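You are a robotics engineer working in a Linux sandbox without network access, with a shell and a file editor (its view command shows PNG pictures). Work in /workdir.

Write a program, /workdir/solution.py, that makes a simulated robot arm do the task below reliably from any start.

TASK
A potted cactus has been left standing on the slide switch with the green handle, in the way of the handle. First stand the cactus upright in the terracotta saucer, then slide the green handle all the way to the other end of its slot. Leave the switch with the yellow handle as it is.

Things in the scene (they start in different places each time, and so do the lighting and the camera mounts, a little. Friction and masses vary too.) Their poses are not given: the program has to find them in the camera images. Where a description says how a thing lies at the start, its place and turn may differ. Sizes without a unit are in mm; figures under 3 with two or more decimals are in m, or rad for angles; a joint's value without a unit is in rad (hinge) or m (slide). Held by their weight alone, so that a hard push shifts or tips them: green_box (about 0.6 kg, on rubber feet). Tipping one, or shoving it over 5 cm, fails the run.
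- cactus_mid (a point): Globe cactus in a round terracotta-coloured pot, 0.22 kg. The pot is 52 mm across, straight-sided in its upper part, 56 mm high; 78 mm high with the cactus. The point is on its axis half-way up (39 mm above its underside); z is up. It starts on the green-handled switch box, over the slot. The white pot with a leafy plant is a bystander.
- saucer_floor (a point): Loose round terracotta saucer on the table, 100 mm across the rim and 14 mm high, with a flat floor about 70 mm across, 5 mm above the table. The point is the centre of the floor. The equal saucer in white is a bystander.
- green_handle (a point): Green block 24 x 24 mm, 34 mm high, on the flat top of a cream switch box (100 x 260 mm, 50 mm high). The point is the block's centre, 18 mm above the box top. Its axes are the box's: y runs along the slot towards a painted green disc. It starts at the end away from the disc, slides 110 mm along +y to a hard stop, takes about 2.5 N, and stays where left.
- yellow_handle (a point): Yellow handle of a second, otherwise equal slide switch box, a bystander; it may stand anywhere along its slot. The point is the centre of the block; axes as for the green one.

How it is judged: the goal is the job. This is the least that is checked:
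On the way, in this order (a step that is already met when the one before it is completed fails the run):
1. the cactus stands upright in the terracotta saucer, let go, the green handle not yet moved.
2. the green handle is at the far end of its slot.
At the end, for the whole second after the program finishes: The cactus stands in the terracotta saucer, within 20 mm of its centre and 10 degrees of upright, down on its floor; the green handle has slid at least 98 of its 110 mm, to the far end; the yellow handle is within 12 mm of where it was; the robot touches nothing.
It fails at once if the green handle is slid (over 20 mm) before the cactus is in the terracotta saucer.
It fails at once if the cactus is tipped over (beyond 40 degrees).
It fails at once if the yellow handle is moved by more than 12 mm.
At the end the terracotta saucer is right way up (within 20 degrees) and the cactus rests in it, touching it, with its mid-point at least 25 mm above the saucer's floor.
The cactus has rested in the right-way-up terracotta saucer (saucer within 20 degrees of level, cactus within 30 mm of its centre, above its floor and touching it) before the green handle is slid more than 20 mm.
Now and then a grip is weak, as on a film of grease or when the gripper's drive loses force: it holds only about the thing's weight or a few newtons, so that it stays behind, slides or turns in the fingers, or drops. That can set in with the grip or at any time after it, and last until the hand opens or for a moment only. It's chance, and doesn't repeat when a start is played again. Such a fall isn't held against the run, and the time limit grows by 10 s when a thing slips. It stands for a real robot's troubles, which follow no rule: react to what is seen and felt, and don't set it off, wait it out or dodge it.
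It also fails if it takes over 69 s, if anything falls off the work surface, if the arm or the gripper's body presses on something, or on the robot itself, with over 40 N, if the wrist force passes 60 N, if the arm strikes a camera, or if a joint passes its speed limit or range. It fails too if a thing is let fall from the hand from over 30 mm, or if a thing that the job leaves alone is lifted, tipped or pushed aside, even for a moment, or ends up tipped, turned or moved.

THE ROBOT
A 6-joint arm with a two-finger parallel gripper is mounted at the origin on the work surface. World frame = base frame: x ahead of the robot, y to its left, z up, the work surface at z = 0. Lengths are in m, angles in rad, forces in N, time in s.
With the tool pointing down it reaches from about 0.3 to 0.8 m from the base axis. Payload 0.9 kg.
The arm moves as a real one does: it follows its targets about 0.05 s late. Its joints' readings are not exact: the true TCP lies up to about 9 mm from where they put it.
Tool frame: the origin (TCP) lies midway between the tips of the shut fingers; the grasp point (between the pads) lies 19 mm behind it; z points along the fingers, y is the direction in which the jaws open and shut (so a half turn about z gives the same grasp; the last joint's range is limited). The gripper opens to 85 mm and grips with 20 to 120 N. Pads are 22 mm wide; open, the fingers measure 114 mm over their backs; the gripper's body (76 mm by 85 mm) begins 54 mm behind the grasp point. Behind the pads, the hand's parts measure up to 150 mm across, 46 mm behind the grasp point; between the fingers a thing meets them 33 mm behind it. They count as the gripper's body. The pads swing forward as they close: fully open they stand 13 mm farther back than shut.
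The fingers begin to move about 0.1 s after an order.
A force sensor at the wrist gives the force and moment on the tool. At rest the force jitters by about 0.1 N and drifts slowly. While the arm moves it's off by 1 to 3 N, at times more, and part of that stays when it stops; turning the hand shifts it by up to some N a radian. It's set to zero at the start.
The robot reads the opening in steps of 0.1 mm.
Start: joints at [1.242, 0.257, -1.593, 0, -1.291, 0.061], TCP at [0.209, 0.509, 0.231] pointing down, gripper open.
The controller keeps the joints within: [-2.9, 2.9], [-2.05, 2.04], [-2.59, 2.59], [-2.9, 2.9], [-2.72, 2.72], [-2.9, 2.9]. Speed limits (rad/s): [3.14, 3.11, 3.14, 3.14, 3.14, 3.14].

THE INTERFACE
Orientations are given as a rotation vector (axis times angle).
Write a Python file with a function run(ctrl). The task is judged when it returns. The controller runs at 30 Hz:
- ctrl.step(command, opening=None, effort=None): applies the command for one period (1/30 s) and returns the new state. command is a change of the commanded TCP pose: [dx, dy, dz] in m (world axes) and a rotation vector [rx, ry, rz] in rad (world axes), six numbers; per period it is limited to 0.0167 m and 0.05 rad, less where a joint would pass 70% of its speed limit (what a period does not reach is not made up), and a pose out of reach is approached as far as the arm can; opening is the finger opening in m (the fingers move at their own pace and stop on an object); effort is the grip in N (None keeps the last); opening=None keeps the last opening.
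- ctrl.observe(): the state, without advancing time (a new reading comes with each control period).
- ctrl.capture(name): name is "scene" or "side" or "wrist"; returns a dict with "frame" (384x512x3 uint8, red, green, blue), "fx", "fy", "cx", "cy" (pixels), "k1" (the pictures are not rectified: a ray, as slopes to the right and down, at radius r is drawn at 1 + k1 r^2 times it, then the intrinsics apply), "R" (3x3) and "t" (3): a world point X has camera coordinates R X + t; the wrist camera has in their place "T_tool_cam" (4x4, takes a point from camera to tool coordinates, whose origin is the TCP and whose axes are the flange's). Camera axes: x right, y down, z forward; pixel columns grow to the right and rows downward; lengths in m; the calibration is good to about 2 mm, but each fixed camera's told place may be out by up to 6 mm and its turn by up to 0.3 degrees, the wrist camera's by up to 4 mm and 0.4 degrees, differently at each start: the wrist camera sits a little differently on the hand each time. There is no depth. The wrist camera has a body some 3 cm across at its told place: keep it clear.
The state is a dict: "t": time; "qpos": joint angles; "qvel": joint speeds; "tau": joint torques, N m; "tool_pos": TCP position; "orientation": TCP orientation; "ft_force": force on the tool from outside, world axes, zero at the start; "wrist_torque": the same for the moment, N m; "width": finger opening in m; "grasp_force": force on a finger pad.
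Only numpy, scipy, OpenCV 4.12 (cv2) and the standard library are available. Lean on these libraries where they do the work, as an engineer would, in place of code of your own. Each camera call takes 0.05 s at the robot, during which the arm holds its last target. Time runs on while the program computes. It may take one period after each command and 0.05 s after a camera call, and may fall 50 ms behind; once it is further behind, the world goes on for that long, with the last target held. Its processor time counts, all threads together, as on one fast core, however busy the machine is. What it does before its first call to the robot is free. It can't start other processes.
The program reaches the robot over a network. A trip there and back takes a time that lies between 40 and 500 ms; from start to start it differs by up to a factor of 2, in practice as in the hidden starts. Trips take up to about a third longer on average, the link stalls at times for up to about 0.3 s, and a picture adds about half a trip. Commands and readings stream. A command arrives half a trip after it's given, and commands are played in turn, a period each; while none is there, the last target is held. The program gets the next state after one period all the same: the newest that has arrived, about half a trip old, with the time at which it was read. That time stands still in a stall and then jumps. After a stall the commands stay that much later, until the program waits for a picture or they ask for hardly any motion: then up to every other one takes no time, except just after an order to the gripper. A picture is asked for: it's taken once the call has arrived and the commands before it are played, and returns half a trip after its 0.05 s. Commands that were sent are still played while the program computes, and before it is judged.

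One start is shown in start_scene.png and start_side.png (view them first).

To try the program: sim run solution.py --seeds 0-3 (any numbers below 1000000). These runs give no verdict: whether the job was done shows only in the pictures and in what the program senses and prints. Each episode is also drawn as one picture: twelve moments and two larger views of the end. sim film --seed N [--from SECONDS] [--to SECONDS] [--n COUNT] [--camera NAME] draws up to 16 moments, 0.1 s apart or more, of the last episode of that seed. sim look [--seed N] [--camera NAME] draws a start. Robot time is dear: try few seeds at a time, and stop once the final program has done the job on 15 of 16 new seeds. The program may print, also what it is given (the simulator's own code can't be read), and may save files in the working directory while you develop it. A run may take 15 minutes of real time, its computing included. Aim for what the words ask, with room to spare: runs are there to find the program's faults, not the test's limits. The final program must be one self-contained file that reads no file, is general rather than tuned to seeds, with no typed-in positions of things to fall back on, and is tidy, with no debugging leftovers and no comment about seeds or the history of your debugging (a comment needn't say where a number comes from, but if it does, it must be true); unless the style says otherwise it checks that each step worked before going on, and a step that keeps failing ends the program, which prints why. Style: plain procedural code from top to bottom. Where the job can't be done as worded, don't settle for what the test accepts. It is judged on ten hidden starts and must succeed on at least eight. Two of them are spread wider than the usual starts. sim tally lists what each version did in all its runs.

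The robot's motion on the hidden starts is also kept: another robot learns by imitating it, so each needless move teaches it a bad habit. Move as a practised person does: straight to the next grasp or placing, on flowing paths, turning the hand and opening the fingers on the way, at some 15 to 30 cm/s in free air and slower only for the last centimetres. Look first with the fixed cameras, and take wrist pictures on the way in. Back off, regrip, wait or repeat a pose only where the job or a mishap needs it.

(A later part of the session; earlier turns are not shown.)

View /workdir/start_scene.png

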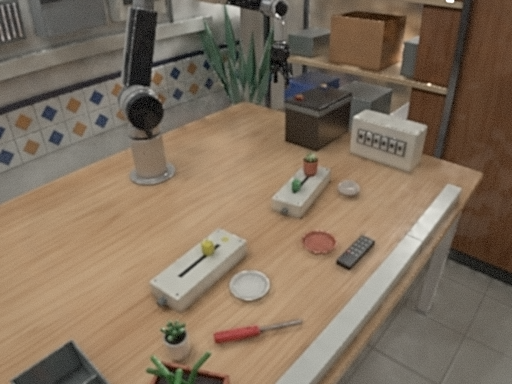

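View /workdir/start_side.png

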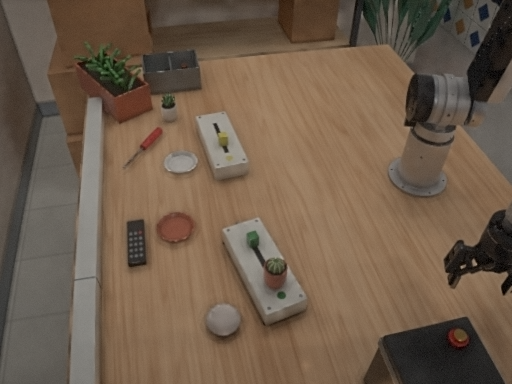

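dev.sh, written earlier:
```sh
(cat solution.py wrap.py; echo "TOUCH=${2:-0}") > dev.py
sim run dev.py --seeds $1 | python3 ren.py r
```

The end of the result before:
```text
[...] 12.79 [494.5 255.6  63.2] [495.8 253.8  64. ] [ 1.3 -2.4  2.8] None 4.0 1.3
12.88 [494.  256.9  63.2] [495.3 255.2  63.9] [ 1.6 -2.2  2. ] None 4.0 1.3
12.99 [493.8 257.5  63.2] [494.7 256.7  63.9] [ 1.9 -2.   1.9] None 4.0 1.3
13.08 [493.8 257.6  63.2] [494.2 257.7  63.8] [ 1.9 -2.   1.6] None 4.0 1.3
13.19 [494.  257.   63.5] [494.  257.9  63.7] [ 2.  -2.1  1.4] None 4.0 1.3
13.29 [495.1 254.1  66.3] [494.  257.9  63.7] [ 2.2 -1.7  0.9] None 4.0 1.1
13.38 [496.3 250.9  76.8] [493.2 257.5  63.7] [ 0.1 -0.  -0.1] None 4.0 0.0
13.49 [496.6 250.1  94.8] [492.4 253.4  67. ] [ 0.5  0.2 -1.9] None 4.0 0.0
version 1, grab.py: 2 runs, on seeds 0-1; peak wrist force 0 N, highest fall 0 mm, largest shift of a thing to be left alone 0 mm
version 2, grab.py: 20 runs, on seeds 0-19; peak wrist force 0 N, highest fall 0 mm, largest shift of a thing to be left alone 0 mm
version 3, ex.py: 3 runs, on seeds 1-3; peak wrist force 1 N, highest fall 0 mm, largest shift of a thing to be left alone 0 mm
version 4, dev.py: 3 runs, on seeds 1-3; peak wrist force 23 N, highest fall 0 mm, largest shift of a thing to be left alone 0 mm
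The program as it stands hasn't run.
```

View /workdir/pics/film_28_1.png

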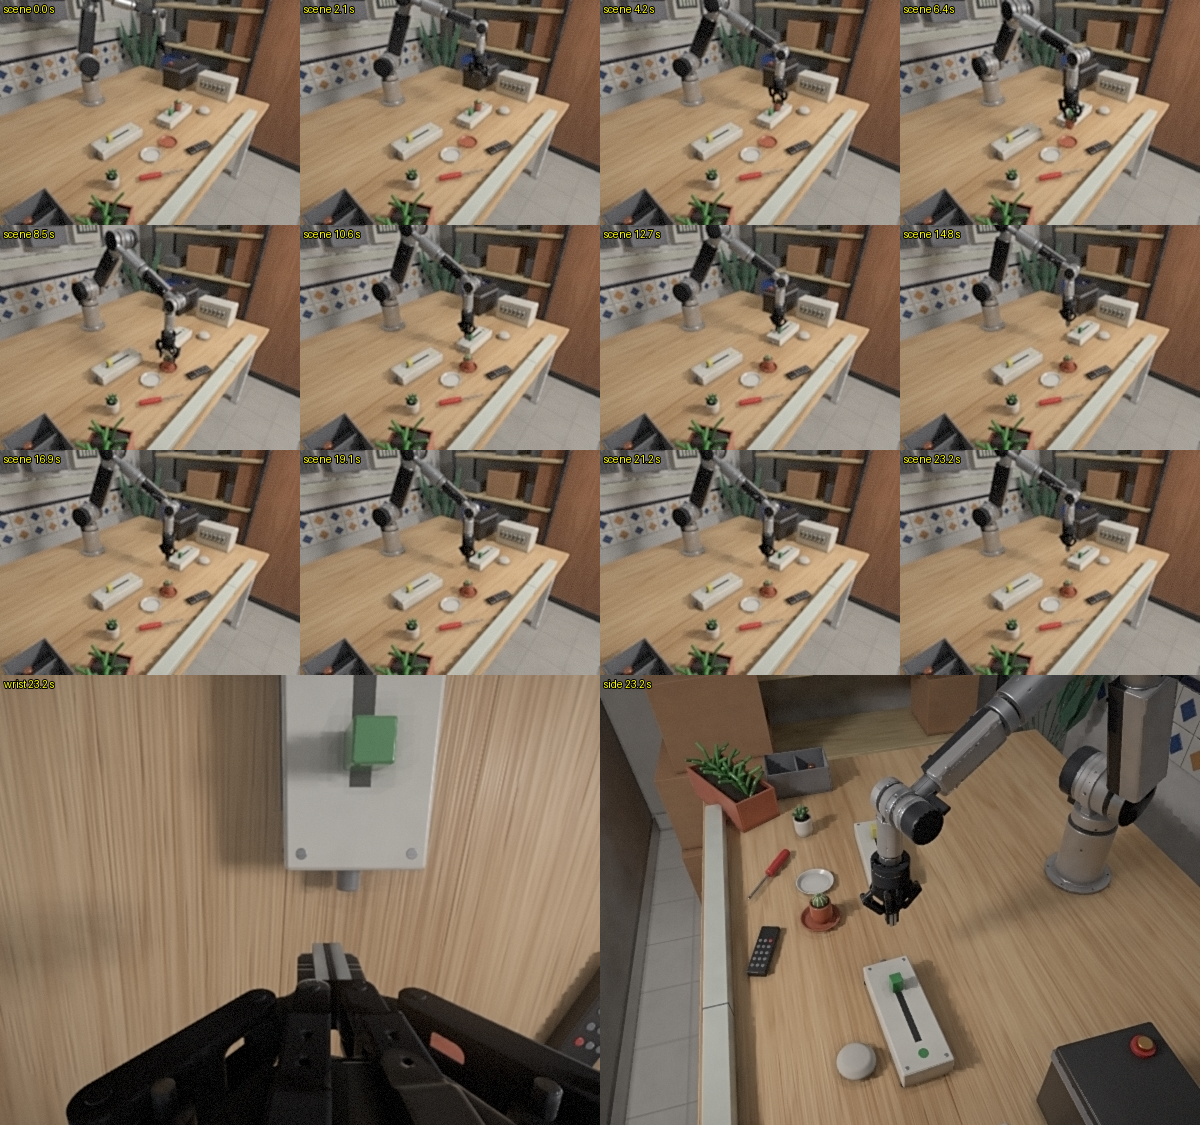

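```bash
cd /workdir; cat > ed.py <<'E'
import re
s=open('solution.py').read()
def rep(a,b):
    global s
    assert s.count(a)==1,a
    s=s.replace(a,b)
def fn(name,new):
    global s
    s,n=re.subn(r'def '+name+r'\(.*?(?=\n\n\n|\Z)',lambda m:new.strip('\n'),s,count=1,flags=re.S); assert n
rep('then push the green','then slide the green')
rep('TRAVEL = 0.110\n','HANDLE_TOP = 0.035          # above the box top\nTRAVEL = 0.110\n')
rep('FAST, CARRY, NEAR, CREEP = 0.28, 0.20, 0.08, 0.015','FAST, CARRY, LOWER, NEAR, CREEP = 0.28, 0.20, 0.15, 0.08, 0.012')
rep('GRIP_HEIGHT = 0.035','GRIP_HEIGHT = 0.033')
rep('PUSH_HEIGHT = 0.016         # TCP above the box top\n','')
rep('OPEN, RELEASE, SHUT = 0.085, 0.070, 0.004','OPEN, RELEASE, SHUT = 0.085, 0.070, 0.0\nEMPTY = 0.034               # fingers closer than this hold neither pot nor cactus')
rep('BUMP = 10 ','PRESS_FORCE = 15            # down on the handle, or the box slides on the table before the handle does\nPRESS_GAIN = 1.2e-5         # m per N and period\nBUMP = 10 ')
fn('handle_travel','''
def pot_sag(view, hand):
    """How far the held pot has slid down in the fingers; None if it isn't seen upright between them."""
    across = unit(hand[3] + np.pi / 2)
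    base, score = best_pot(view, np.array([[*(hand[:2] + y * across), hand[2] - GRIP_HEIGHT - sag]
                                           for y in np.arange(-0.006, 0.0065, 0.001)
                                           for sag in np.arange(-0.008, 0.035, 0.001)]))
    return hand[2] - GRIP_HEIGHT - base[2] if score > 0.05 else None


def handle_travel(view, switch):
    """The switch's pose by its green disc and how far along the slot the handle is; Nones if either isn't seen."""
    switch = fit_outline(view, "green", ring(0.009, 0, DISC_AHEAD), switch, [0, 1])
    if switch is None:
        return None, None
    ahead = unit(switch[3])
    places = np.arange(0, TRAVEL + 0.001, 0.002)
    tops = np.array([placed(square(np.array([x, 0, HANDLE_TOP]), 0.012, 0.004), switch) for x in places])
    guess = switch + np.r_[places[sample(view, "green", tops).mean(1).argmax()] * ahead, 0, 0]
    handle = fit_outline(view, "green", block(0.024, 0.024, 0.001, HANDLE_TOP), guess, [0, 1])
    return (None, None) if handle is None else (switch, (handle - switch)[:2] @ ahead)
''')
rep('stop=None, ramp=0.35):','stop=None, ramp=0.35, press_from=None):')
rep('''    Returns the state at which''','''    With press_from (the vertical force read in free air) the height gives way to keep PRESS_FORCE.
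    Returns the state at which''')
rep('''    for step in np.transpose(steps):
''','''    for step in np.transpose(steps):
        if press_from is not None:
            step[2] = PRESS_GAIN * (ctrl.observe()["ft_force"][2] - press_from - PRESS_FORCE)
''')
fn('grip_pot','''
def grip_pot(ctrl, hand, base, yaw):
    """Come down around the pot and close on it. Returns whether it is gripped; if not, the fingers are open."""
    grasp = np.r_[base[:2], base[2] + GRIP_HEIGHT, yaw]
    legs = [(height(grasp, base[2] + 0.105), CARRY), (height(grasp, grasp[2] + 0.015), LOWER), (grasp, NEAR)]
    if move(ctrl, hand, legs, OPEN, pressed(ctrl, UP, BUMP)):
        return False
    state = work_fingers(ctrl, SHUT, lambda s: s["grasp_force"] > 0.7 * GRIP_FORCE or s["width"] < EMPTY)
    if abs(state["width"] - POT_WIDTH) < 0.006:
        return True
    work_fingers(ctrl, OPEN, lambda s: s["width"] > RELEASE)
    return False
''')
fn('set_down','''
def set_down(ctrl, hand, goal, doubt):
    """Lower the pot until it is borne, which may be up to doubt above the goal, and let go."""
    borne, held = pressed(ctrl, UP, 3.5), ctrl.observe()["width"]
    bottom = height(goal, goal[2] - 0.010)
    legs = [(height(goal, goal[2] + doubt + 0.020), LOWER), (height(goal, goal[2] + doubt), NEAR), (bottom, CREEP)]
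    state = move(ctrl, hand, legs, stop=lambda s: borne(s) or s["width"] < held - 0.003, ramp=0.3)
    if state and not borne(state):
        print("The pot slipped on the way down.")
        move(ctrl, hand, [(bottom, CREEP)], stop=lambda s: borne(s) or s["width"] < EMPTY)
    work_fingers(ctrl, RELEASE, lambda s: s["width"] > POT_WIDTH + 0.006)
''')
fn('carry_pot','''
def carry_pot(ctrl, hand, saucer, yaw, table):
    """Take the gripped pot to the saucer and stand it there. Returns where to look for it and if it got there."""
    top = table + CARRY_HEIGHT
    legs = [(height(hand, hand[2] + 0.010), NEAR), (height(hand, top), CARRY), (np.r_[saucer, top, yaw], CARRY)]
    state = move(ctrl, hand, legs, stop=lambda s: s["width"] < EMPTY)
    if state:
        return state["tool_pos"][:2], False
    view = look(ctrl, "wrist")
    if ctrl.observe()["width"] < EMPTY:
        return saucer, False
    seen, sag = fit_saucer(view, saucer, table), pot_sag(view, hand)
    print("sag", sag, seen is not None)
    saucer = saucer if seen is None else seen
    goal = np.r_[saucer, table + SAUCER_FLOOR + GRIP_HEIGHT, yaw]
    set_down(ctrl, hand, goal, 0.035 if sag is None else 0.005 + max(sag, 0))
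    return saucer, True
''')
rep('''        width = grip_pot(ctrl, hand, base, clear_yaw(obstacles, base[:2], base[2] > table + 0.02, hand[3]))
        pot, delivered = base[:2], False
        if width:
            yaw = clear_yaw(obstacles, saucer, False, hand[3])
            pot, delivered = carry_pot(ctrl, hand, base, width, saucer, yaw, table)
''','''        pot, delivered = base[:2], False
        if grip_pot(ctrl, hand, base, clear_yaw(obstacles, pot, base[2] > table + 0.02, hand[3])):
            pot, delivered = carry_pot(ctrl, hand, saucer, clear_yaw(obstacles, saucer, False, hand[3]), table)
''')
rep('DT = 1 / 30\n','DT = 1 / 30\nUP = np.array([0, 0, 1.0])\n')
fn('slide_handle','''
def slide_handle(ctrl, hand, switch):
    """Step 2: press the shut fingertips on the handle's top and slide it to its stop.

    Returns None or the reason for giving up.
    """
    ahead = unit(switch[3])
    yaw = within_wrist_range(switch[:2], switch[3])
    top, high = switch[2] + HANDLE_TOP, switch[2] - BOX_TOP + CARRY_HEIGHT
    travel = 0.0
    for _ in range(TRIES):
        start = np.r_[switch[:2] + travel * ahead, top, yaw]
        free = ctrl.observe()["ft_force"][2]
        legs = [(height(start, high), FAST), (height(start, top + 0.020), LOWER),
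                (height(start, top + 0.005), NEAR), (height(start, top - 0.008), CREEP)]
        if move(ctrl, hand, legs, SHUT, pressed(ctrl, UP, 5)):
            print("contact", ctrl.observe()["tool_pos"][2] - top)
            slow, end = (hand + np.r_[max(x - travel, 0) * ahead, 0, 0] for x in (TRAVEL - 0.004, TRAVEL + 0.003))
            move(ctrl, hand, [(slow, NEAR), (end, 2 * CREEP)], stop=pressed(ctrl, np.r_[-ahead, 0], 2 * BUMP),
                 ramp=0.5, press_from=free)
        move(ctrl, hand, [(height(hand, top + 0.008), NEAR), (height(hand, high), CARRY)])
        switch, travel = handle_travel(look(ctrl, "wrist"), switch)
        if switch is None:
            return "the green handle and its disc aren't seen where they should be"
        print(f"The green handle is {1000 * travel:.0f} mm along its slot.")
        if travel > TRAVEL - 0.004:
            return None
    return f"the green handle isn't at the end of its slot after {TRIES} tries"
''')
open('solution.py','w').write(s)
E
python3 ed.py; sh dev.sh 1,3 ; python3 wp.py 1 3; python3 lg.py 1 10.3 16 2
```

View /workdir/z.png

```text
seed 1: ran (18.53 s, 0.11 s of it while the program computed)
  peaks (forces smoothed over 0.04 s; joint_speed as a share of its limit): {'wrist_N': 24.4, 'joint_speed': 0.24}
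  printed:
    The cactus is not in the hand; looking for it again.
    sag -0.0030000000000000027 True
    The cactus stands 2 mm from the saucer's centre.
    contact -0.00041884064219975536
    The green handle is 111 mm along its slot.
    Done.
seed 3: ran (15.77 s, 0.05 s of it while the program computed)
  peaks (forces smoothed over 0.04 s; joint_speed as a share of its limit): {'wrist_N': 25.71, 'joint_speed': 0.33}
  printed:
    sag -0.0020000000000000018 True
    The cactus stands 0 mm from the saucer's centre.
    contact -0.0013531424314900398
    The green handle is 112 mm along its slot.
    Done.
seed 1 drawn, picture: /workdir/pics/film_30_1.png
seed 3 drawn, picture: /workdir/pics/film_30_3.png
2 run
10.35 [675.5 -22.3  37.9] [675.6 -22.   43.9] [ 0.4 -0.1 -2.6] None 50.4 36.9
10.42 [675.5 -22.3  37.1] [675.5 -22.   40.4] [ 0.2  0.4 -3.2] None 50.4 36.9
10.48 [675.5 -22.3  36.3] [675.4 -22.   38.4] [ 0.5  0.4 -2.7] None 50.4 36.9
10.55 [675.5 -22.3  35.5] [675.6 -22.   37.7] [ 0.3  0.4 -2.8] None 50.4 36.9
10.62 [675.5 -22.3  34.7] [675.9 -21.9  37.4] [ 0.6  0.5 -2.7] None 50.4 36.9
10.68 [675.5 -22.3  33.9] [676.  -21.9  36.8] [ 0.1  0.1 -2.5] None 50.4 36.9
10.75 [675.5 -22.3  33.1] [675.9 -22.   35.9] [ 0.4  0.4 -2.6] None 50.4 36.9
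10.82 [675.5 -22.3  32.3] [675.8 -22.   35. ] [ 0.2  0.5 -2.6] None 50.4 36.9
10.88 [675.5 -22.3  31.5] [675.8 -22.   34.3] [-0.2 -1.   7. ] None 50.4 37.9
10.95 [675.5 -22.3  31.5] [675.8 -22.   34.3] [-1.4 -0.1  8.3] 0.07 50.4 38.0
11.02 [675.5 -22.3  31.5] [676.  -22.   34.3] [-2.3  0.2 13.3] 0.07 50.4 38.6
11.08 [675.5 -22.3  31.5] [676.  -22.   34.3] [-2.5  0.3 13.8] 0.07 50.4 38.6
11.15 [675.5 -22.3  31.5] [676.5 -22.   33.5] [ 0.9  0.3 -0. ] 0.07 57.5 0.0
11.21 [675.5 -22.3  31.6] [676.3 -22.   32.8] [-0.   0.1  0.1] 0.07 65.9 0.0
11.28 [675.5 -22.3  33.2] [676.1 -22.   32.4] [ 0.1  0.2 -0. ] 0.07 69.9 0.0
11.35 [675.5 -22.3  38.7] [676.1 -22.   32.3] [ 0.3  0.  -0.2] 0.07 70.0 0.0
11.42 [675.5 -22.3  48.7] [676.1 -22.   32.3] [0.2 0.1 0. ] 0.07 70.0 0.0
11.48 [675.5 -22.3  61.5] [674.8 -22.   33. ] [ 0.6  0.2 -1.2] 0.07 70.0 0.0
11.55 [675.5 -22.3  74.8] [671.9 -22.1  38.7] [-0.3 -0.  -1.2] 0.07 70.0 0.0
11.62 [675.5 -22.3  88.2] [671.6 -22.1  51.3] [-1.1 -0.1 -0.9] 0.07 70.0 0.0
11.68 [675.5 -22.3 101.5] [673.1 -22.1  66.8] [-0.4 -0.5 -0.1] 0.07 70.0 0.0
11.75 [675.5 -22.3 114.6] [673.8 -22.   81.4] [ 0.3 -0.   0.4] 0.07 70.0 0.0
11.82 [675.5 -22.3 125.8] [673.9 -22.   95. ] [0.5 0.7 0.2] 0.07 70.0 0.0
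11.88 [675.5 -22.3 133. ] [673.9 -22.  106.6] [-0.4  0.4  0.6] 0.07 70.0 0.0
11.95 [675.5 -22.3 135.7] [674.2 -22.  120.5] [0.6 0.  1. ] 0.07 70.0 0.0
12.02 [675.5 -22.3 136.1] [674.8 -22.  130.1] [ 1.3 -0.3  0.7] 0.07 70.0 0.0
12.30 [675.1 -21.7 136.1] [675.1 -22.  136.2] [0.2 0.5 0.1] 0.0 70.0 0.0
12.37 [672.6 -17.8 136.1] [675.1 -22.  136.2] [ 0.1  0.3 -0.3] 0.0 70.0 0.0
12.43 [666.6  -8.6 136.1] [675.2 -22.  136.2] [ 0.1 -0.2 -0. ] 0.0 70.0 0.0
12.50 [657.6   5.2 136.1] [674.8 -20.5 136.6] [ 1.  -0.5  0.8] 0.0 63.0 0.0
12.57 [647.5  20.7 136.1] [670.6 -14.7 136.3] [ 1.3 -0.8  0.5] 0.0 53.3 0.0
12.63 [637.3  36.3 136.1] [662.6  -3.2 135.8] [ 0.5 -0.8  0.7] 0.0 43.2 0.0
12.70 [627.1  52.  136.1] [652.6  12.3 136.3] [-0.1 -0.2  1.5] 0.0 33.0 0.0
12.77 [617.   67.6 136.1] [642.4  28.8 137.1] [-0.4 -0.6  0.8] 0.0 23.0 0.0
12.83 [606.8  83.3 136.1] [632.2  45.1 137.7] [0.6 0.3 0.2] 0.0 13.0 0.0
12.90 [596.6  98.9 136.1] [622.1  60.9 137.9] [1.8 0.6 0.2] 0.0 3.0 0.0
12.97 [586.5 114.4 136.1] [611.9  76.6 137.8] [0.3 0.5 0.8] 0.0 0.0 0.0
13.03 [577.4 128.4 135. ] [601.7  92.3 137.8] [-0.1  0.3  0.8] 0.0 0.0 0.0
13.10 [571.1 138.  131.1] [591.5 108.  137.8] [-0.3  1.   0.2] 0.0 0.0 0.0
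13.17 [568.3 142.3 123.9] [581.9 123.1 137.6] [-0.1  1.5  1.3] 0.0 0.0 0.0
13.23 [567.8 143.1 114.6] [574.2 135.7 135.9] [0.5 1.2 1. ] 0.0 0.0 0.0
13.30 [567.8 143.1 105.6] [570.1 143.3 131.1] [-0.4  1.9  0.1] 0.0 0.0 0.0
13.37 [567.8 143.1  98.3] [569.2 145.5 124. ] [0.1 1.3 1.3] 0.0 0.0 0.0
13.43 [567.8 143.1  92.5] [568.9 145.4 113.8] [-0.1  0.1  0.1] 0.0 0.0 0.0
13.50 [567.8 143.1  88.4] [568.1 145.1 103.5] [-0.3  0.4 -0.3] 0.0 0.0 0.0
13.57 [567.8 143.1  85.9] [567.6 144.5  95.5] [ 0.1 -0.1 -0.1] 0.0 0.0 0.0
13.63 [567.8 143.1  84.7] [567.5 144.1  90.1] [ 0.3 -0.1 -0.6] 0.0 0.0 0.0
13.70 [567.8 143.1  83.8] [567.6 143.8  86.9] [ 0.1  0.2 -0.8] 0.0 0.0 0.0
13.77 [567.8 143.1  83. ] [567.8 143.7  85.4] [ 0.5  0.4 -0.3] 0.0 0.0 0.0
13.83 [567.8 143.1  82.2] [568.  143.6  84.8] [ 0.5  0.2 -0.2] 0.0 0.0 0.0
13.90 [567.8 143.1  81.4] [568.2 143.6  84.4] [ 0.2  0.5 -0. ] 0.0 0.0 0.0
13.97 [567.8 143.1  80.6] [568.2 143.5  83.7] [-0.   0.4 -0.1] 0.0 0.0 0.0
14.03 [567.8 143.1  79.8] [568.1 143.5  82.8] [ 0.2  0.4 -0. ] 0.0 0.0 0.0
14.10 [567.8 143.1  79. ] [568.1 143.5  81.8] [-0.   0.5  0.2] 0.0 0.0 0.0
14.16 [567.8 143.1  78.2] [568.  143.4  81. ] [0.3 0.5 0.4] 0.0 0.0 0.0
14.23 [567.8 143.1  77.8] [568.  143.4  80.7] [-1.5 -0.2 11.3] None 0.0 5.6
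14.30 [567.8 143.4  77.7] [568.1 143.4  80.7] [-3.2 -0.8 13.3] None 0.0 6.5
14.37 [567.7 144.2  77.7] [568.2 143.4  80.6] [-4.5 -1.1 18.5] None 0.0 9.2
14.43 [567.6 146.3  77.8] [568.2 143.4  80.6] [-4.6 -1.2 18.4] None 0.0 9.3
14.50 [567.4 149.6  77.9] [568.2 143.4  80.6] [-4.7 -1.  18.4] None 0.0 9.2
14.56 [567.1 154.   78. ] [568.2 143.5  80.6] [-4.5 -2.3 19.8] None 0.0 9.9
14.63 [566.7 159.1  78.1] [568.  144.8  80.5] [-3.7 -3.3 22.9] None 0.0 11.4
14.70 [566.3 164.4  78.3] [567.9 148.2  80.5] [-4.5 -3.5 22.8] None 0.0 11.4
14.77 [566.  169.7  78.5] [567.7 153.   80.5] [-6.1 -3.4 23.1] None 0.0 11.7
14.83 [565.6 175.   78.7] [567.3 158.4  80.5] [-5.4 -3.2 21.7] None 0.0 10.8
14.90 [565.3 180.4  78.8] [566.9 163.9  80.5] [-4.9 -3.5 20.6] None 0.0 10.3
14.97 [564.9 185.7  79. ] [566.6 169.3  80.6] [-4.5 -3.7 19.6] None 0.0 9.7
15.03 [564.5 191.   79.1] [566.2 174.6  80.5] [-3.9 -3.7 18.4] None 0.0 9.2
15.10 [564.2 196.3  79.2] [565.9 179.9  80.6] [-3.9 -4.  18. ] None 0.0 8.8
15.17 [563.8 201.6  79.2] [565.6 185.2  80.6] [-3.5 -3.4 16.7] None 0.0 8.4
15.23 [563.4 207.   79.3] [565.3 190.6  80.6] [-3.4 -3.  16.1] None 0.0 8.2
15.30 [563.1 212.3  79.3] [565.  195.9  80.6] [-3.2 -2.9 15.5] None 0.0 8.0
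15.37 [562.7 217.6  79.3] [564.6 201.2  80.6] [-2.4 -3.7 16. ] None 0.0 7.8
15.43 [562.3 222.9  79.3] [564.3 206.5  80.6] [-2.7 -3.5 16.1] None 0.0 7.7
15.50 [562.  228.3  79.3] [564.  211.8  80.6] [-2.1 -3.2 15. ] None 0.0 7.6
15.53 [561.6 233.6  79.3] [563.8 214.5  80.6] [-2.6 -2.8 15.1] None 0.0 7.6
15.63 [561.3 238.7  79.3] [563.3 222.5  80.6] [-2.5 -3.3 14.6] None 0.0 7.4
15.70 [561.  243.3  79.3] [563.1 225.9  80.5] [-2.6 -3.4 15.9] None 0.0 8.1
15.77 [560.7 247.1  79.3] [562.9 229.   80.6] [-1.7 -2.9 12.8] None 0.0 6.8
15.83 [560.5 250.   79.3] [562.7 234.   80.6] [-2.1 -3.3 14.4] None 0.0 7.2
15.90 [560.4 252.1  79.3] [562.4 239.   80.6] [-2.  -2.8 14.1] None 0.0 7.4
15.97 [560.3 253.6  79.3] [562.1 243.2  80.5] [-2.2 -2.9 15.3] None 0.0 7.4
```

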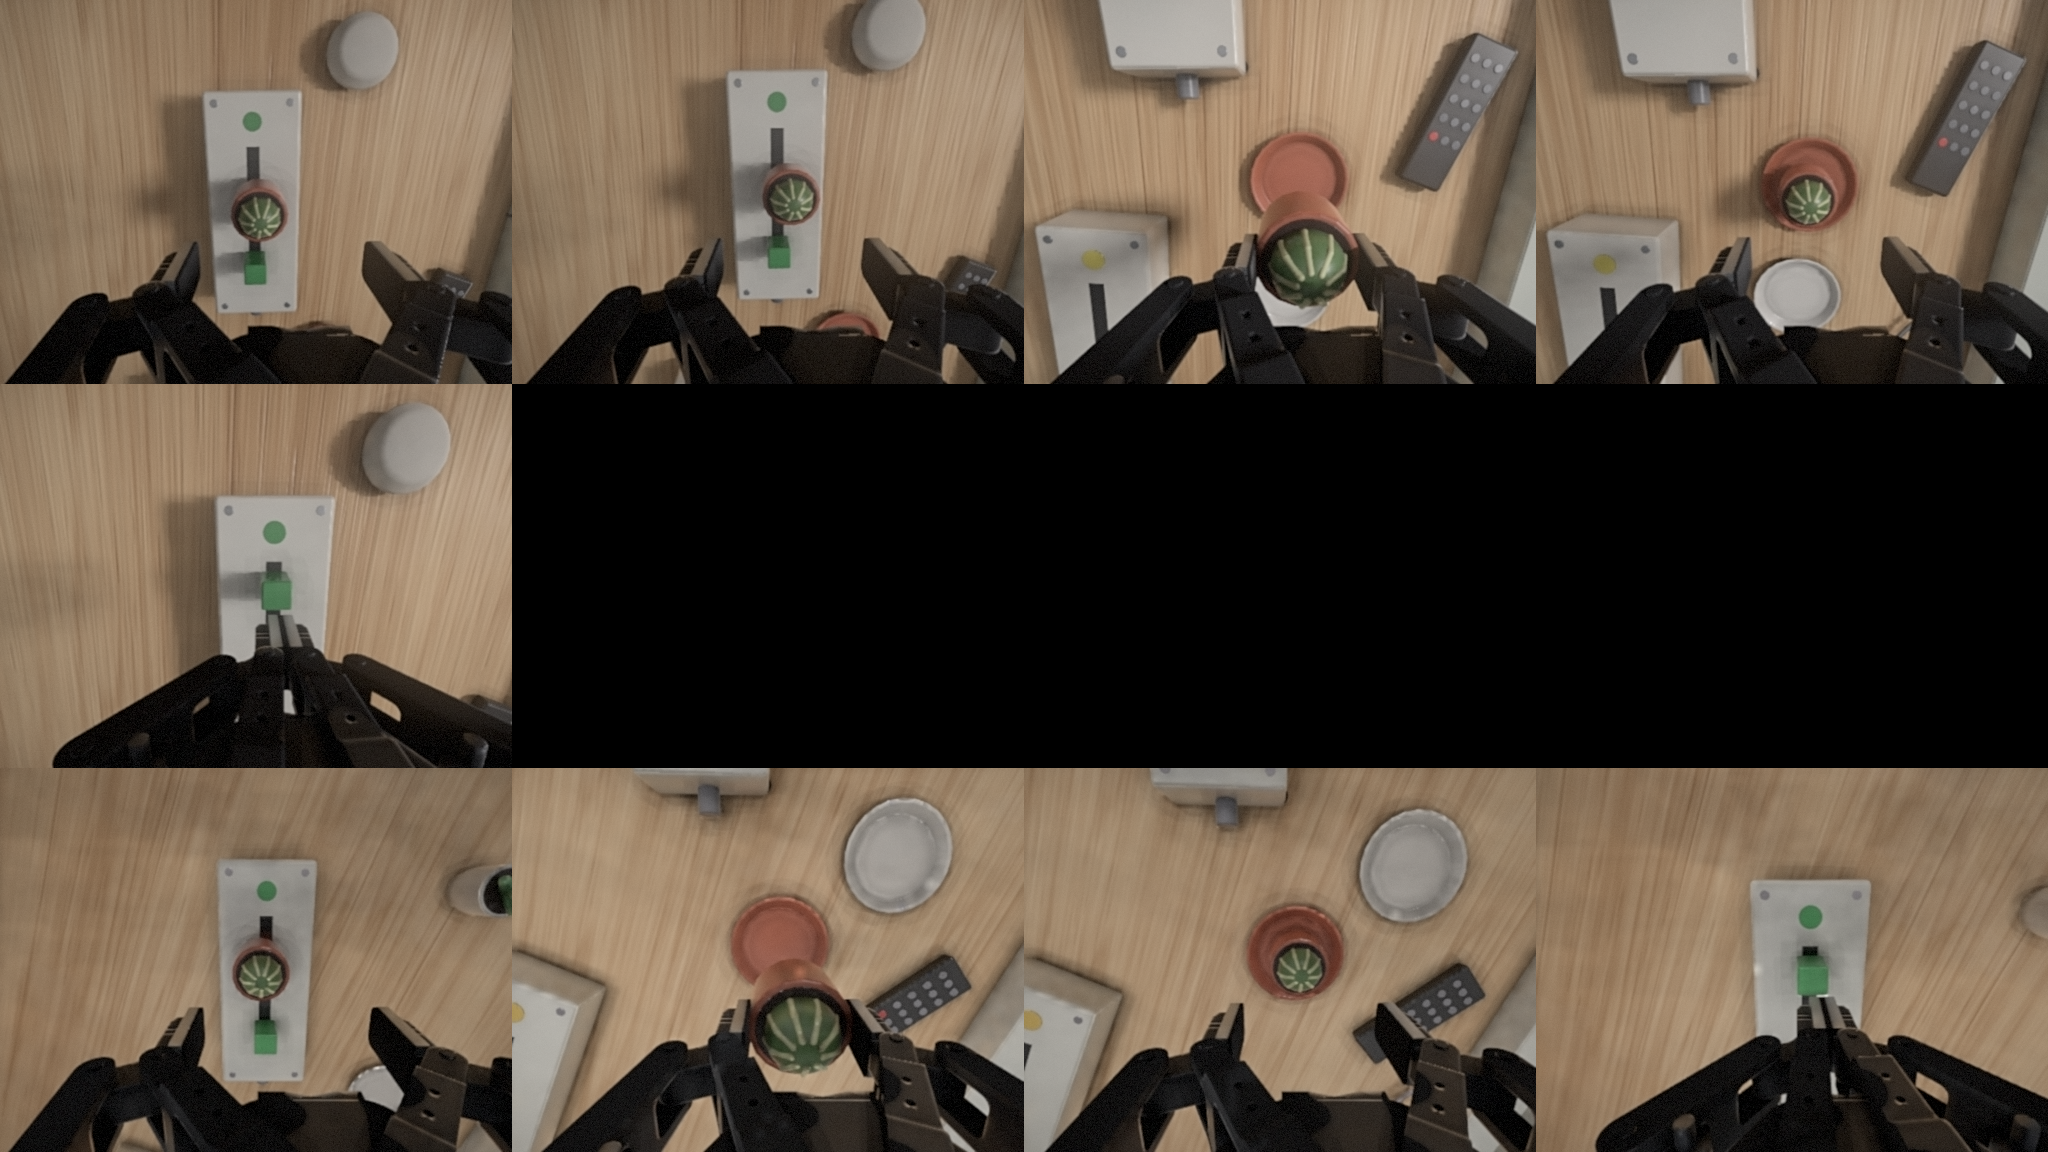

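```bash
cd /workdir; python3 lg.py 1 4.0 5.8 1; echo; python3 lg.py 1 15.9 17 2; echo;  python3 lg.py 3 10.9 14 2
```

```text
4.02 [568.  217.   79.1] [568.1 217.3  79.5] [ 0.1  0.5 -0.1] 0.0 69.3 0.0
4.05 [568.  217.   79.1] [568.1 217.3  79.5] [-0.   0.6 -0.2] 0.0 64.6 0.0
4.08 [568.  217.   79.1] [568.1 217.3  79.5] [ 0.1  0.5 -0.1] 0.0 59.8 0.0
4.11 [568.  217.   79.1] [568.3 217.4  79.5] [2.6 0.6 2.2] 0.0 56.1 0.8
4.15 [568.  217.   79.1] [568.5 217.5  79.7] [-3.  -0.4  7.8] 0.0 50.8 35.9
4.18 [568.  217.   79.2] [568.6 217.5  79.7] [ 0.8  1.  12.8] None 50.7 35.5
4.21 [568.  217.   79.4] [568.6 217.5  79.7] [ 0.8  1.1 13.5] None 50.7 35.6
4.24 [568.  217.   79.8] [568.6 217.5  79.7] [ 0.7  1.3 13.7] None 50.7 35.6
4.28 [568.  217.   80.7] [568.6 217.5  79.7] [ 0.7  1.2 13.4] None 50.7 35.6
4.32 [568.  217.   82.1] [568.6 217.5  79.7] [ 0.7  1.1 13.7] None 50.7 35.6
4.35 [568.  217.   84.3] [568.3 217.4  79.4] [-1.4 -0.2 -0.5] None 50.6 33.2
4.38 [568.  217.   87.4] [568.3 217.3  79.4] [0.1 0.3 1. ] None 50.5 34.2
4.42 [568.  217.   91.3] [568.3 217.4  79.4] [0.  0.  1.1] None 50.5 34.2
4.44 [568.  217.   96.1] [568.2 217.3  79.4] [ 1.3  0.4 -0.3] None 50.5 34.1
4.48 [568.  217.  101.6] [567.2 216.9  79.9] [ 0.6  0.6 -3.2] None 50.5 33.5
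4.52 [568.  217.  107.7] [565.9 216.3  81.1] [ 0.5  0.4 -3.5] None 50.5 32.3
4.55 [568.1 216.8 114. ] [564.9 215.8  83.6] [ 0.6  0.2 -3.4] None 50.5 29.5
4.58 [568.4 216.3 120. ] [564.6 215.7  87.8] [ 0.1 -0.3 -3. ] None 50.4 26.8
4.62 [569.  215.1 125.3] [564.8 215.8  93.3] [ 0.1  0.2 -3.3] None 50.0 30.1
4.64 [570.  212.9 129.6] [565.3 216.   98.2] [ 1.9  0.3 -7.8] None 48.8 40.7
4.68 [571.6 209.7 132.7] [565.8 216.2 106.8] [-1.4 -1.5  1.6] None 44.1 0.0
4.72 [573.6 205.5 134.7] [566.8 216.4 114. ] [ 0.1 -0.1  0.5] None 39.0 0.0
4.75 [576.1 200.4 135.7] [567.7 216.1 120.9] [0.3 1.  1.2] None 33.7 0.0
4.78 [576.1 200.4 135.8] [568.7 215.  126.8] [-0.1  0.7  0.5] 0.085 28.4 0.0
4.82 [576.1 200.6 136.2] [570.2 213.  131.5] [-0.4  1.4  0.8] 0.085 23.1 0.0
4.85 [575.9 200.9 137.3] [572.1 209.8 134.8] [0.2 1.3 1.3] 0.085 17.7 0.0
4.88 [575.6 201.5 139.3] [574.5 205.5 136.8] [ 0.5 -0.3  1.2] 0.085 12.4 0.0
4.92 [575.1 202.4 142.5] [576.4 201.6 137.6] [ 0.9 -1.1  0.1] 0.085 7.0 0.0
4.95 [574.4 203.6 146.8] [577.1 199.5 137.8] [ 0.8 -1.4 -0.2] 0.085 1.7 0.0
4.97 [573.6 205.1 152. ] [577.  198.9 137.8] [ 0.6 -0.9  0.1] 0.085 2.3 0.0
5.02 [572.7 206.8 157.9] [576.2 198.6 138.1] [ 0.5 -0.5 -0.4] 0.085 8.1 0.0
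5.05 [571.7 208.6 164.1] [575.4 198.7 139.2] [-0.1 -0.3 -1.2] 0.085 13.0 0.0
5.08 [570.8 210.4 170.2] [574.6 199.4 141.9] [-0.1  0.3 -1.3] 0.085 18.0 0.0
5.12 [569.9 212.  175.9] [573.8 200.7 146. ] [ 0.3 -0.3 -1.2] 0.085 23.0 0.0
5.15 [569.1 213.4 180.7] [573.  202.6 151.7] [ 0.2 -0.3 -0.5] 0.085 28.0 0.0
5.18 [568.5 214.5 184.5] [572.3 204.8 158.2] [0.3 0.2 0.3] 0.085 33.0 0.0
5.22 [568.1 215.3 187.2] [571.6 207.  165.1] [ 0.2  0.9 -0.1] 0.085 38.0 0.0
5.25 [567.9 215.7 188.9] [570.9 209.1 171.8] [-0.   0.9 -0.6] 0.085 42.9 0.0
5.28 [567.7 216.  189.7] [570.4 210.6 176.5] [0.6 0.  0.4] 0.085 46.7 0.0
5.32 [567.7 216.1 189.9] [569.8 212.7 183.1] [-0.3  0.4  1.5] 0.085 52.8 0.0
5.35 [567.7 216.1 190. ] [569.3 214.1 187.1] [-0.1 -0.3  1.1] 0.085 57.8 0.0
5.66 [567.7 216.1 189.9] [568.2 216.  191.4] [-0.1  0.2  0.2] 0.085 85.0 0.0
5.69 [567.8 216.1 189.5] [568.2 216.  191.4] [ 0.  0. -0.] 0.085 85.0 0.0
5.72 [567.9 216.  188.3] [568.2 216.  191.4] [0.  0.1 0. ] 0.085 85.0 0.0
5.76 [568.2 216.  186.2] [568.2 216.1 191.4] [ 0.   0.3 -0.1] 0.085 85.0 0.0
5.79 [568.7 215.9 182.9] [568.2 216.2 191.4] [ 0.   0.1 -0.2] 0.085 85.0 0.0

15.90 [560.4 252.1  79.3] [562.4 239.   80.6] [-2.  -2.8 14.1] None 0.0 7.4
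15.97 [560.3 253.6  79.3] [562.1 243.2  80.5] [-2.2 -2.9 15.3] None 0.0 7.4
16.03 [560.2 254.7  79.3] [561.9 246.5  80.5] [-2.6 -2.9 15.1] None 0.0 7.5
16.09 [560.1 255.4  79.3] [561.8 248.5  80.5] [-2.3 -3.  14.8] None 0.0 7.5
16.17 [560.1 255.7  79.3] [561.7 250.4  80.5] [-2.  -2.2 15. ] None 0.0 7.4
16.23 [560.1 255.8  79.3] [561.6 251.5  80.5] [-2.1 -2.4 14.8] None 0.0 7.4
16.30 [560.1 255.9  79.3] [561.6 252.3  80.5] [-1.9 -2.7 14.8] None 0.0 7.4
16.37 [560.1 255.9  79.5] [561.6 252.3  80.5] [-1.6 -4.9 15.2] None 0.0 7.6
16.43 [560.1 255.9  80.8] [561.6 252.3  80.5] [-1.6 -4.8 15.3] None 0.0 7.6
16.50 [560.1 255.9  84.5] [561.6 252.3  80.5] [-1.2 -4.6 15. ] None 0.0 7.5
16.57 [560.1 255.9  91.5] [561.5 252.3  80.6] [ 0.3 -3.6  9.6] None 0.0 4.8
16.63 [560.1 255.9 101.9] [561.  252.2  80.8] [1.1 0.9 0. ] None -0.0 0.2
16.70 [560.1 255.9 114.3] [558.8 251.4  83.4] [-0.1  0.1 -1.7] None 0.0 0.0
16.77 [560.1 255.9 125.6] [558.3 251.9  92.4] [ 0.1 -0.  -1.1] None 0.0 0.0
16.83 [560.1 255.9 132.8] [559.2 253.1 106. ] [ 0.7  0.9 -1. ] None 0.0 0.0
16.89 [560.1 255.9 135.7] [559.9 253.7 118.1] [0.8 0.3 0.7] None 0.0 0.0
16.97 [560.1 255.9 136.1] [560.6 254.3 130. ] [ 0.1 -0.5  2. ] None 0.0 0.0

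10.96 [526.2 170.4  83.7] [526.4 170.9  86. ] [-0.4  0.  -0.2] 0.0 0.0 0.0
11.02 [526.2 170.4  82.9] [526.6 170.9  85.6] [-0.1 -0.1 -0.1] 0.0 0.0 0.0
11.09 [526.2 170.4  82.1] [526.7 170.9  85. ] [-0.2 -0.1 -0.4] 0.0 0.0 0.0
11.15 [526.2 170.4  81.3] [526.6 170.8  84.2] [ 0.  -0.4 -0.2] 0.0 0.0 0.0
11.22 [526.2 170.4  80.5] [526.5 170.8  83.2] [-0.3 -0.  -0. ] 0.0 0.0 0.0
11.29 [526.2 170.4  79.7] [526.5 170.7  82.2] [-0.4 -0.  -0.4] 0.0 0.0 0.0
11.35 [526.2 170.4  78.9] [526.5 170.7  81.4] [-0.2  0.1 -0.3] 0.0 0.0 0.0
11.42 [526.2 170.4  78.1] [526.5 170.7  80.8] [-1.5 -0.7  8.7] 0.0 0.0 4.4
11.49 [526.2 170.5  78. ] [526.5 170.7  80.8] [-3.3 -1.3 12.8] None 0.0 6.5
11.56 [526.  170.9  78. ] [526.6 170.7  80.7] [-4.6 -1.6 17.8] None 0.0 9.2
11.62 [525.6 172.3  78.1] [526.6 170.7  80.7] [-4.9 -1.6 18.4] None 0.0 9.4
11.68 [524.6 174.8  78.2] [526.6 170.7  80.7] [-4.9 -1.7 18.3] None 0.0 9.4
11.75 [523.3 178.4  78.3] [526.6 170.8  80.7] [-4.7 -2.4 18.3] None 0.0 9.4
11.82 [521.6 183.   78.4] [526.4 171.4  80.7] [-4.4 -5.2 17.1] None 0.0 8.9
11.88 [519.7 187.9  78.4] [525.5 174.   80.7] [-4.8 -5.5 18.4] None 0.0 9.2
11.95 [517.9 192.9  78.5] [524.1 178.1  80.7] [-5.9 -5.7 20.1] None 0.0 10.3
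12.03 [516.  197.9  78.7] [522.1 183.7  80.6] [-7.5 -6.6 22.2] None 0.0 11.3
12.09 [514.1 202.9  78.9] [520.2 188.8  80.6] [-8.  -6.5 23.1] None 0.0 11.7
12.15 [512.3 207.9  79.1] [518.6 193.3  80.6] [-8.4 -6.7 23.5] None 0.0 11.8
12.22 [510.4 212.9  79.3] [516.7 198.4  80.6] [-8.3 -6.7 23.3] None 0.0 11.6
12.29 [508.6 217.9  79.5] [514.5 204.   80.6] [-6.7 -5.7 22.8] None 0.0 11.3
12.35 [506.7 222.9  79.7] [512.8 208.3  80.7] [-4.8 -5.1 21.5] None 0.0 10.9
12.43 [504.8 227.9  79.8] [510.6 213.9  80.7] [-2.  -4.5 19.6] None 0.0 10.1
12.49 [503.  232.9  80. ] [508.6 218.8  80.7] [ 1.1 -3.1 17.7] None 0.0 9.0
12.56 [501.1 237.9  80. ] [506.7 223.7  80.8] [ 3.2 -2.6 11.3] None 0.0 5.7
12.62 [499.2 242.9  79.9] [504.8 228.7  80.8] [ 3.3 -2.8  8.8] None 0.0 4.6
12.69 [497.4 247.9  79.8] [503.  233.7  80.8] [ 2.4 -2.1  9.9] None -0.0 4.9
12.76 [495.5 252.9  79.6] [501.2 238.7  80.8] [ 1.2 -3.2 11.6] None -0.0 6.0
12.82 [493.7 257.8  79.6] [499.7 243.2  80.8] [-0.3 -3.5 13.2] None -0.0 6.9
12.88 [492.  262.4  79.6] [497.9 248.2  80.7] [-1.  -3.8 14.7] None -0.0 7.7
12.95 [490.5 266.4  79.6] [496.  253.2  80.7] [-0.4 -3.6 14.8] None -0.0 7.6
12.99 [489.3 269.5  79.6] [494.9 256.2  80.7] [-1.1 -3.5 15.1] None -0.0 7.6
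13.08 [488.5 271.9  79.6] [492.7 262.3  80.7] [-1.6 -3.3 15. ] None -0.0 7.7
13.16 [487.8 273.5  79.6] [491.7 265.   80.7] [-1.2 -3.6 14.6] None -0.0 7.6
13.22 [487.4 274.7  79.6] [490.8 267.4  80.7] [-1.5 -3.6 14.9] None -0.0 7.5
13.29 [487.1 275.6  79.6] [490.  269.6  80.7] [-1.7 -3.6 14.6] None -0.0 7.6
13.35 [486.9 276.1  79.6] [489.5 271.   80.7] [-1.3 -3.6 15. ] None -0.0 7.5
13.42 [486.8 276.3  79.6] [489.1 272.2  80.7] [-1.4 -3.4 14.7] None -0.0 7.5
13.49 [486.8 276.3  79.6] [488.8 272.9  80.7] [ 0.3 -5.9 14.8] None -0.0 7.5
13.55 [486.8 276.3  79.7] [488.8 272.9  80.7] [ 0.1 -5.9 15. ] None -0.0 7.6
13.62 [486.8 276.3  80.3] [488.8 272.9  80.7] [ 0.2 -6.1 14.8] None -0.0 7.5
13.69 [486.8 276.3  82.6] [488.8 272.9  80.7] [ 0.2 -6.  14.8] None -0.0 7.5
13.75 [486.8 276.3  87.6] [488.8 272.9  80.8] [ 0.9 -5.6 12.7] None -0.0 6.4
13.82 [486.8 276.3  96.1] [488.5 272.8  80.9] [ 3.  -1.7  2.7] None -0.0 1.5
13.89 [486.8 276.3 107.5] [486.6 271.9  82.1] [-0.6 -0.8 -1.7] None -0.0 0.0
13.96 [486.8 276.3 119.9] [485.2 272.   88.5] [-0.8 -0.3 -1.3] None 0.0 0.0
```

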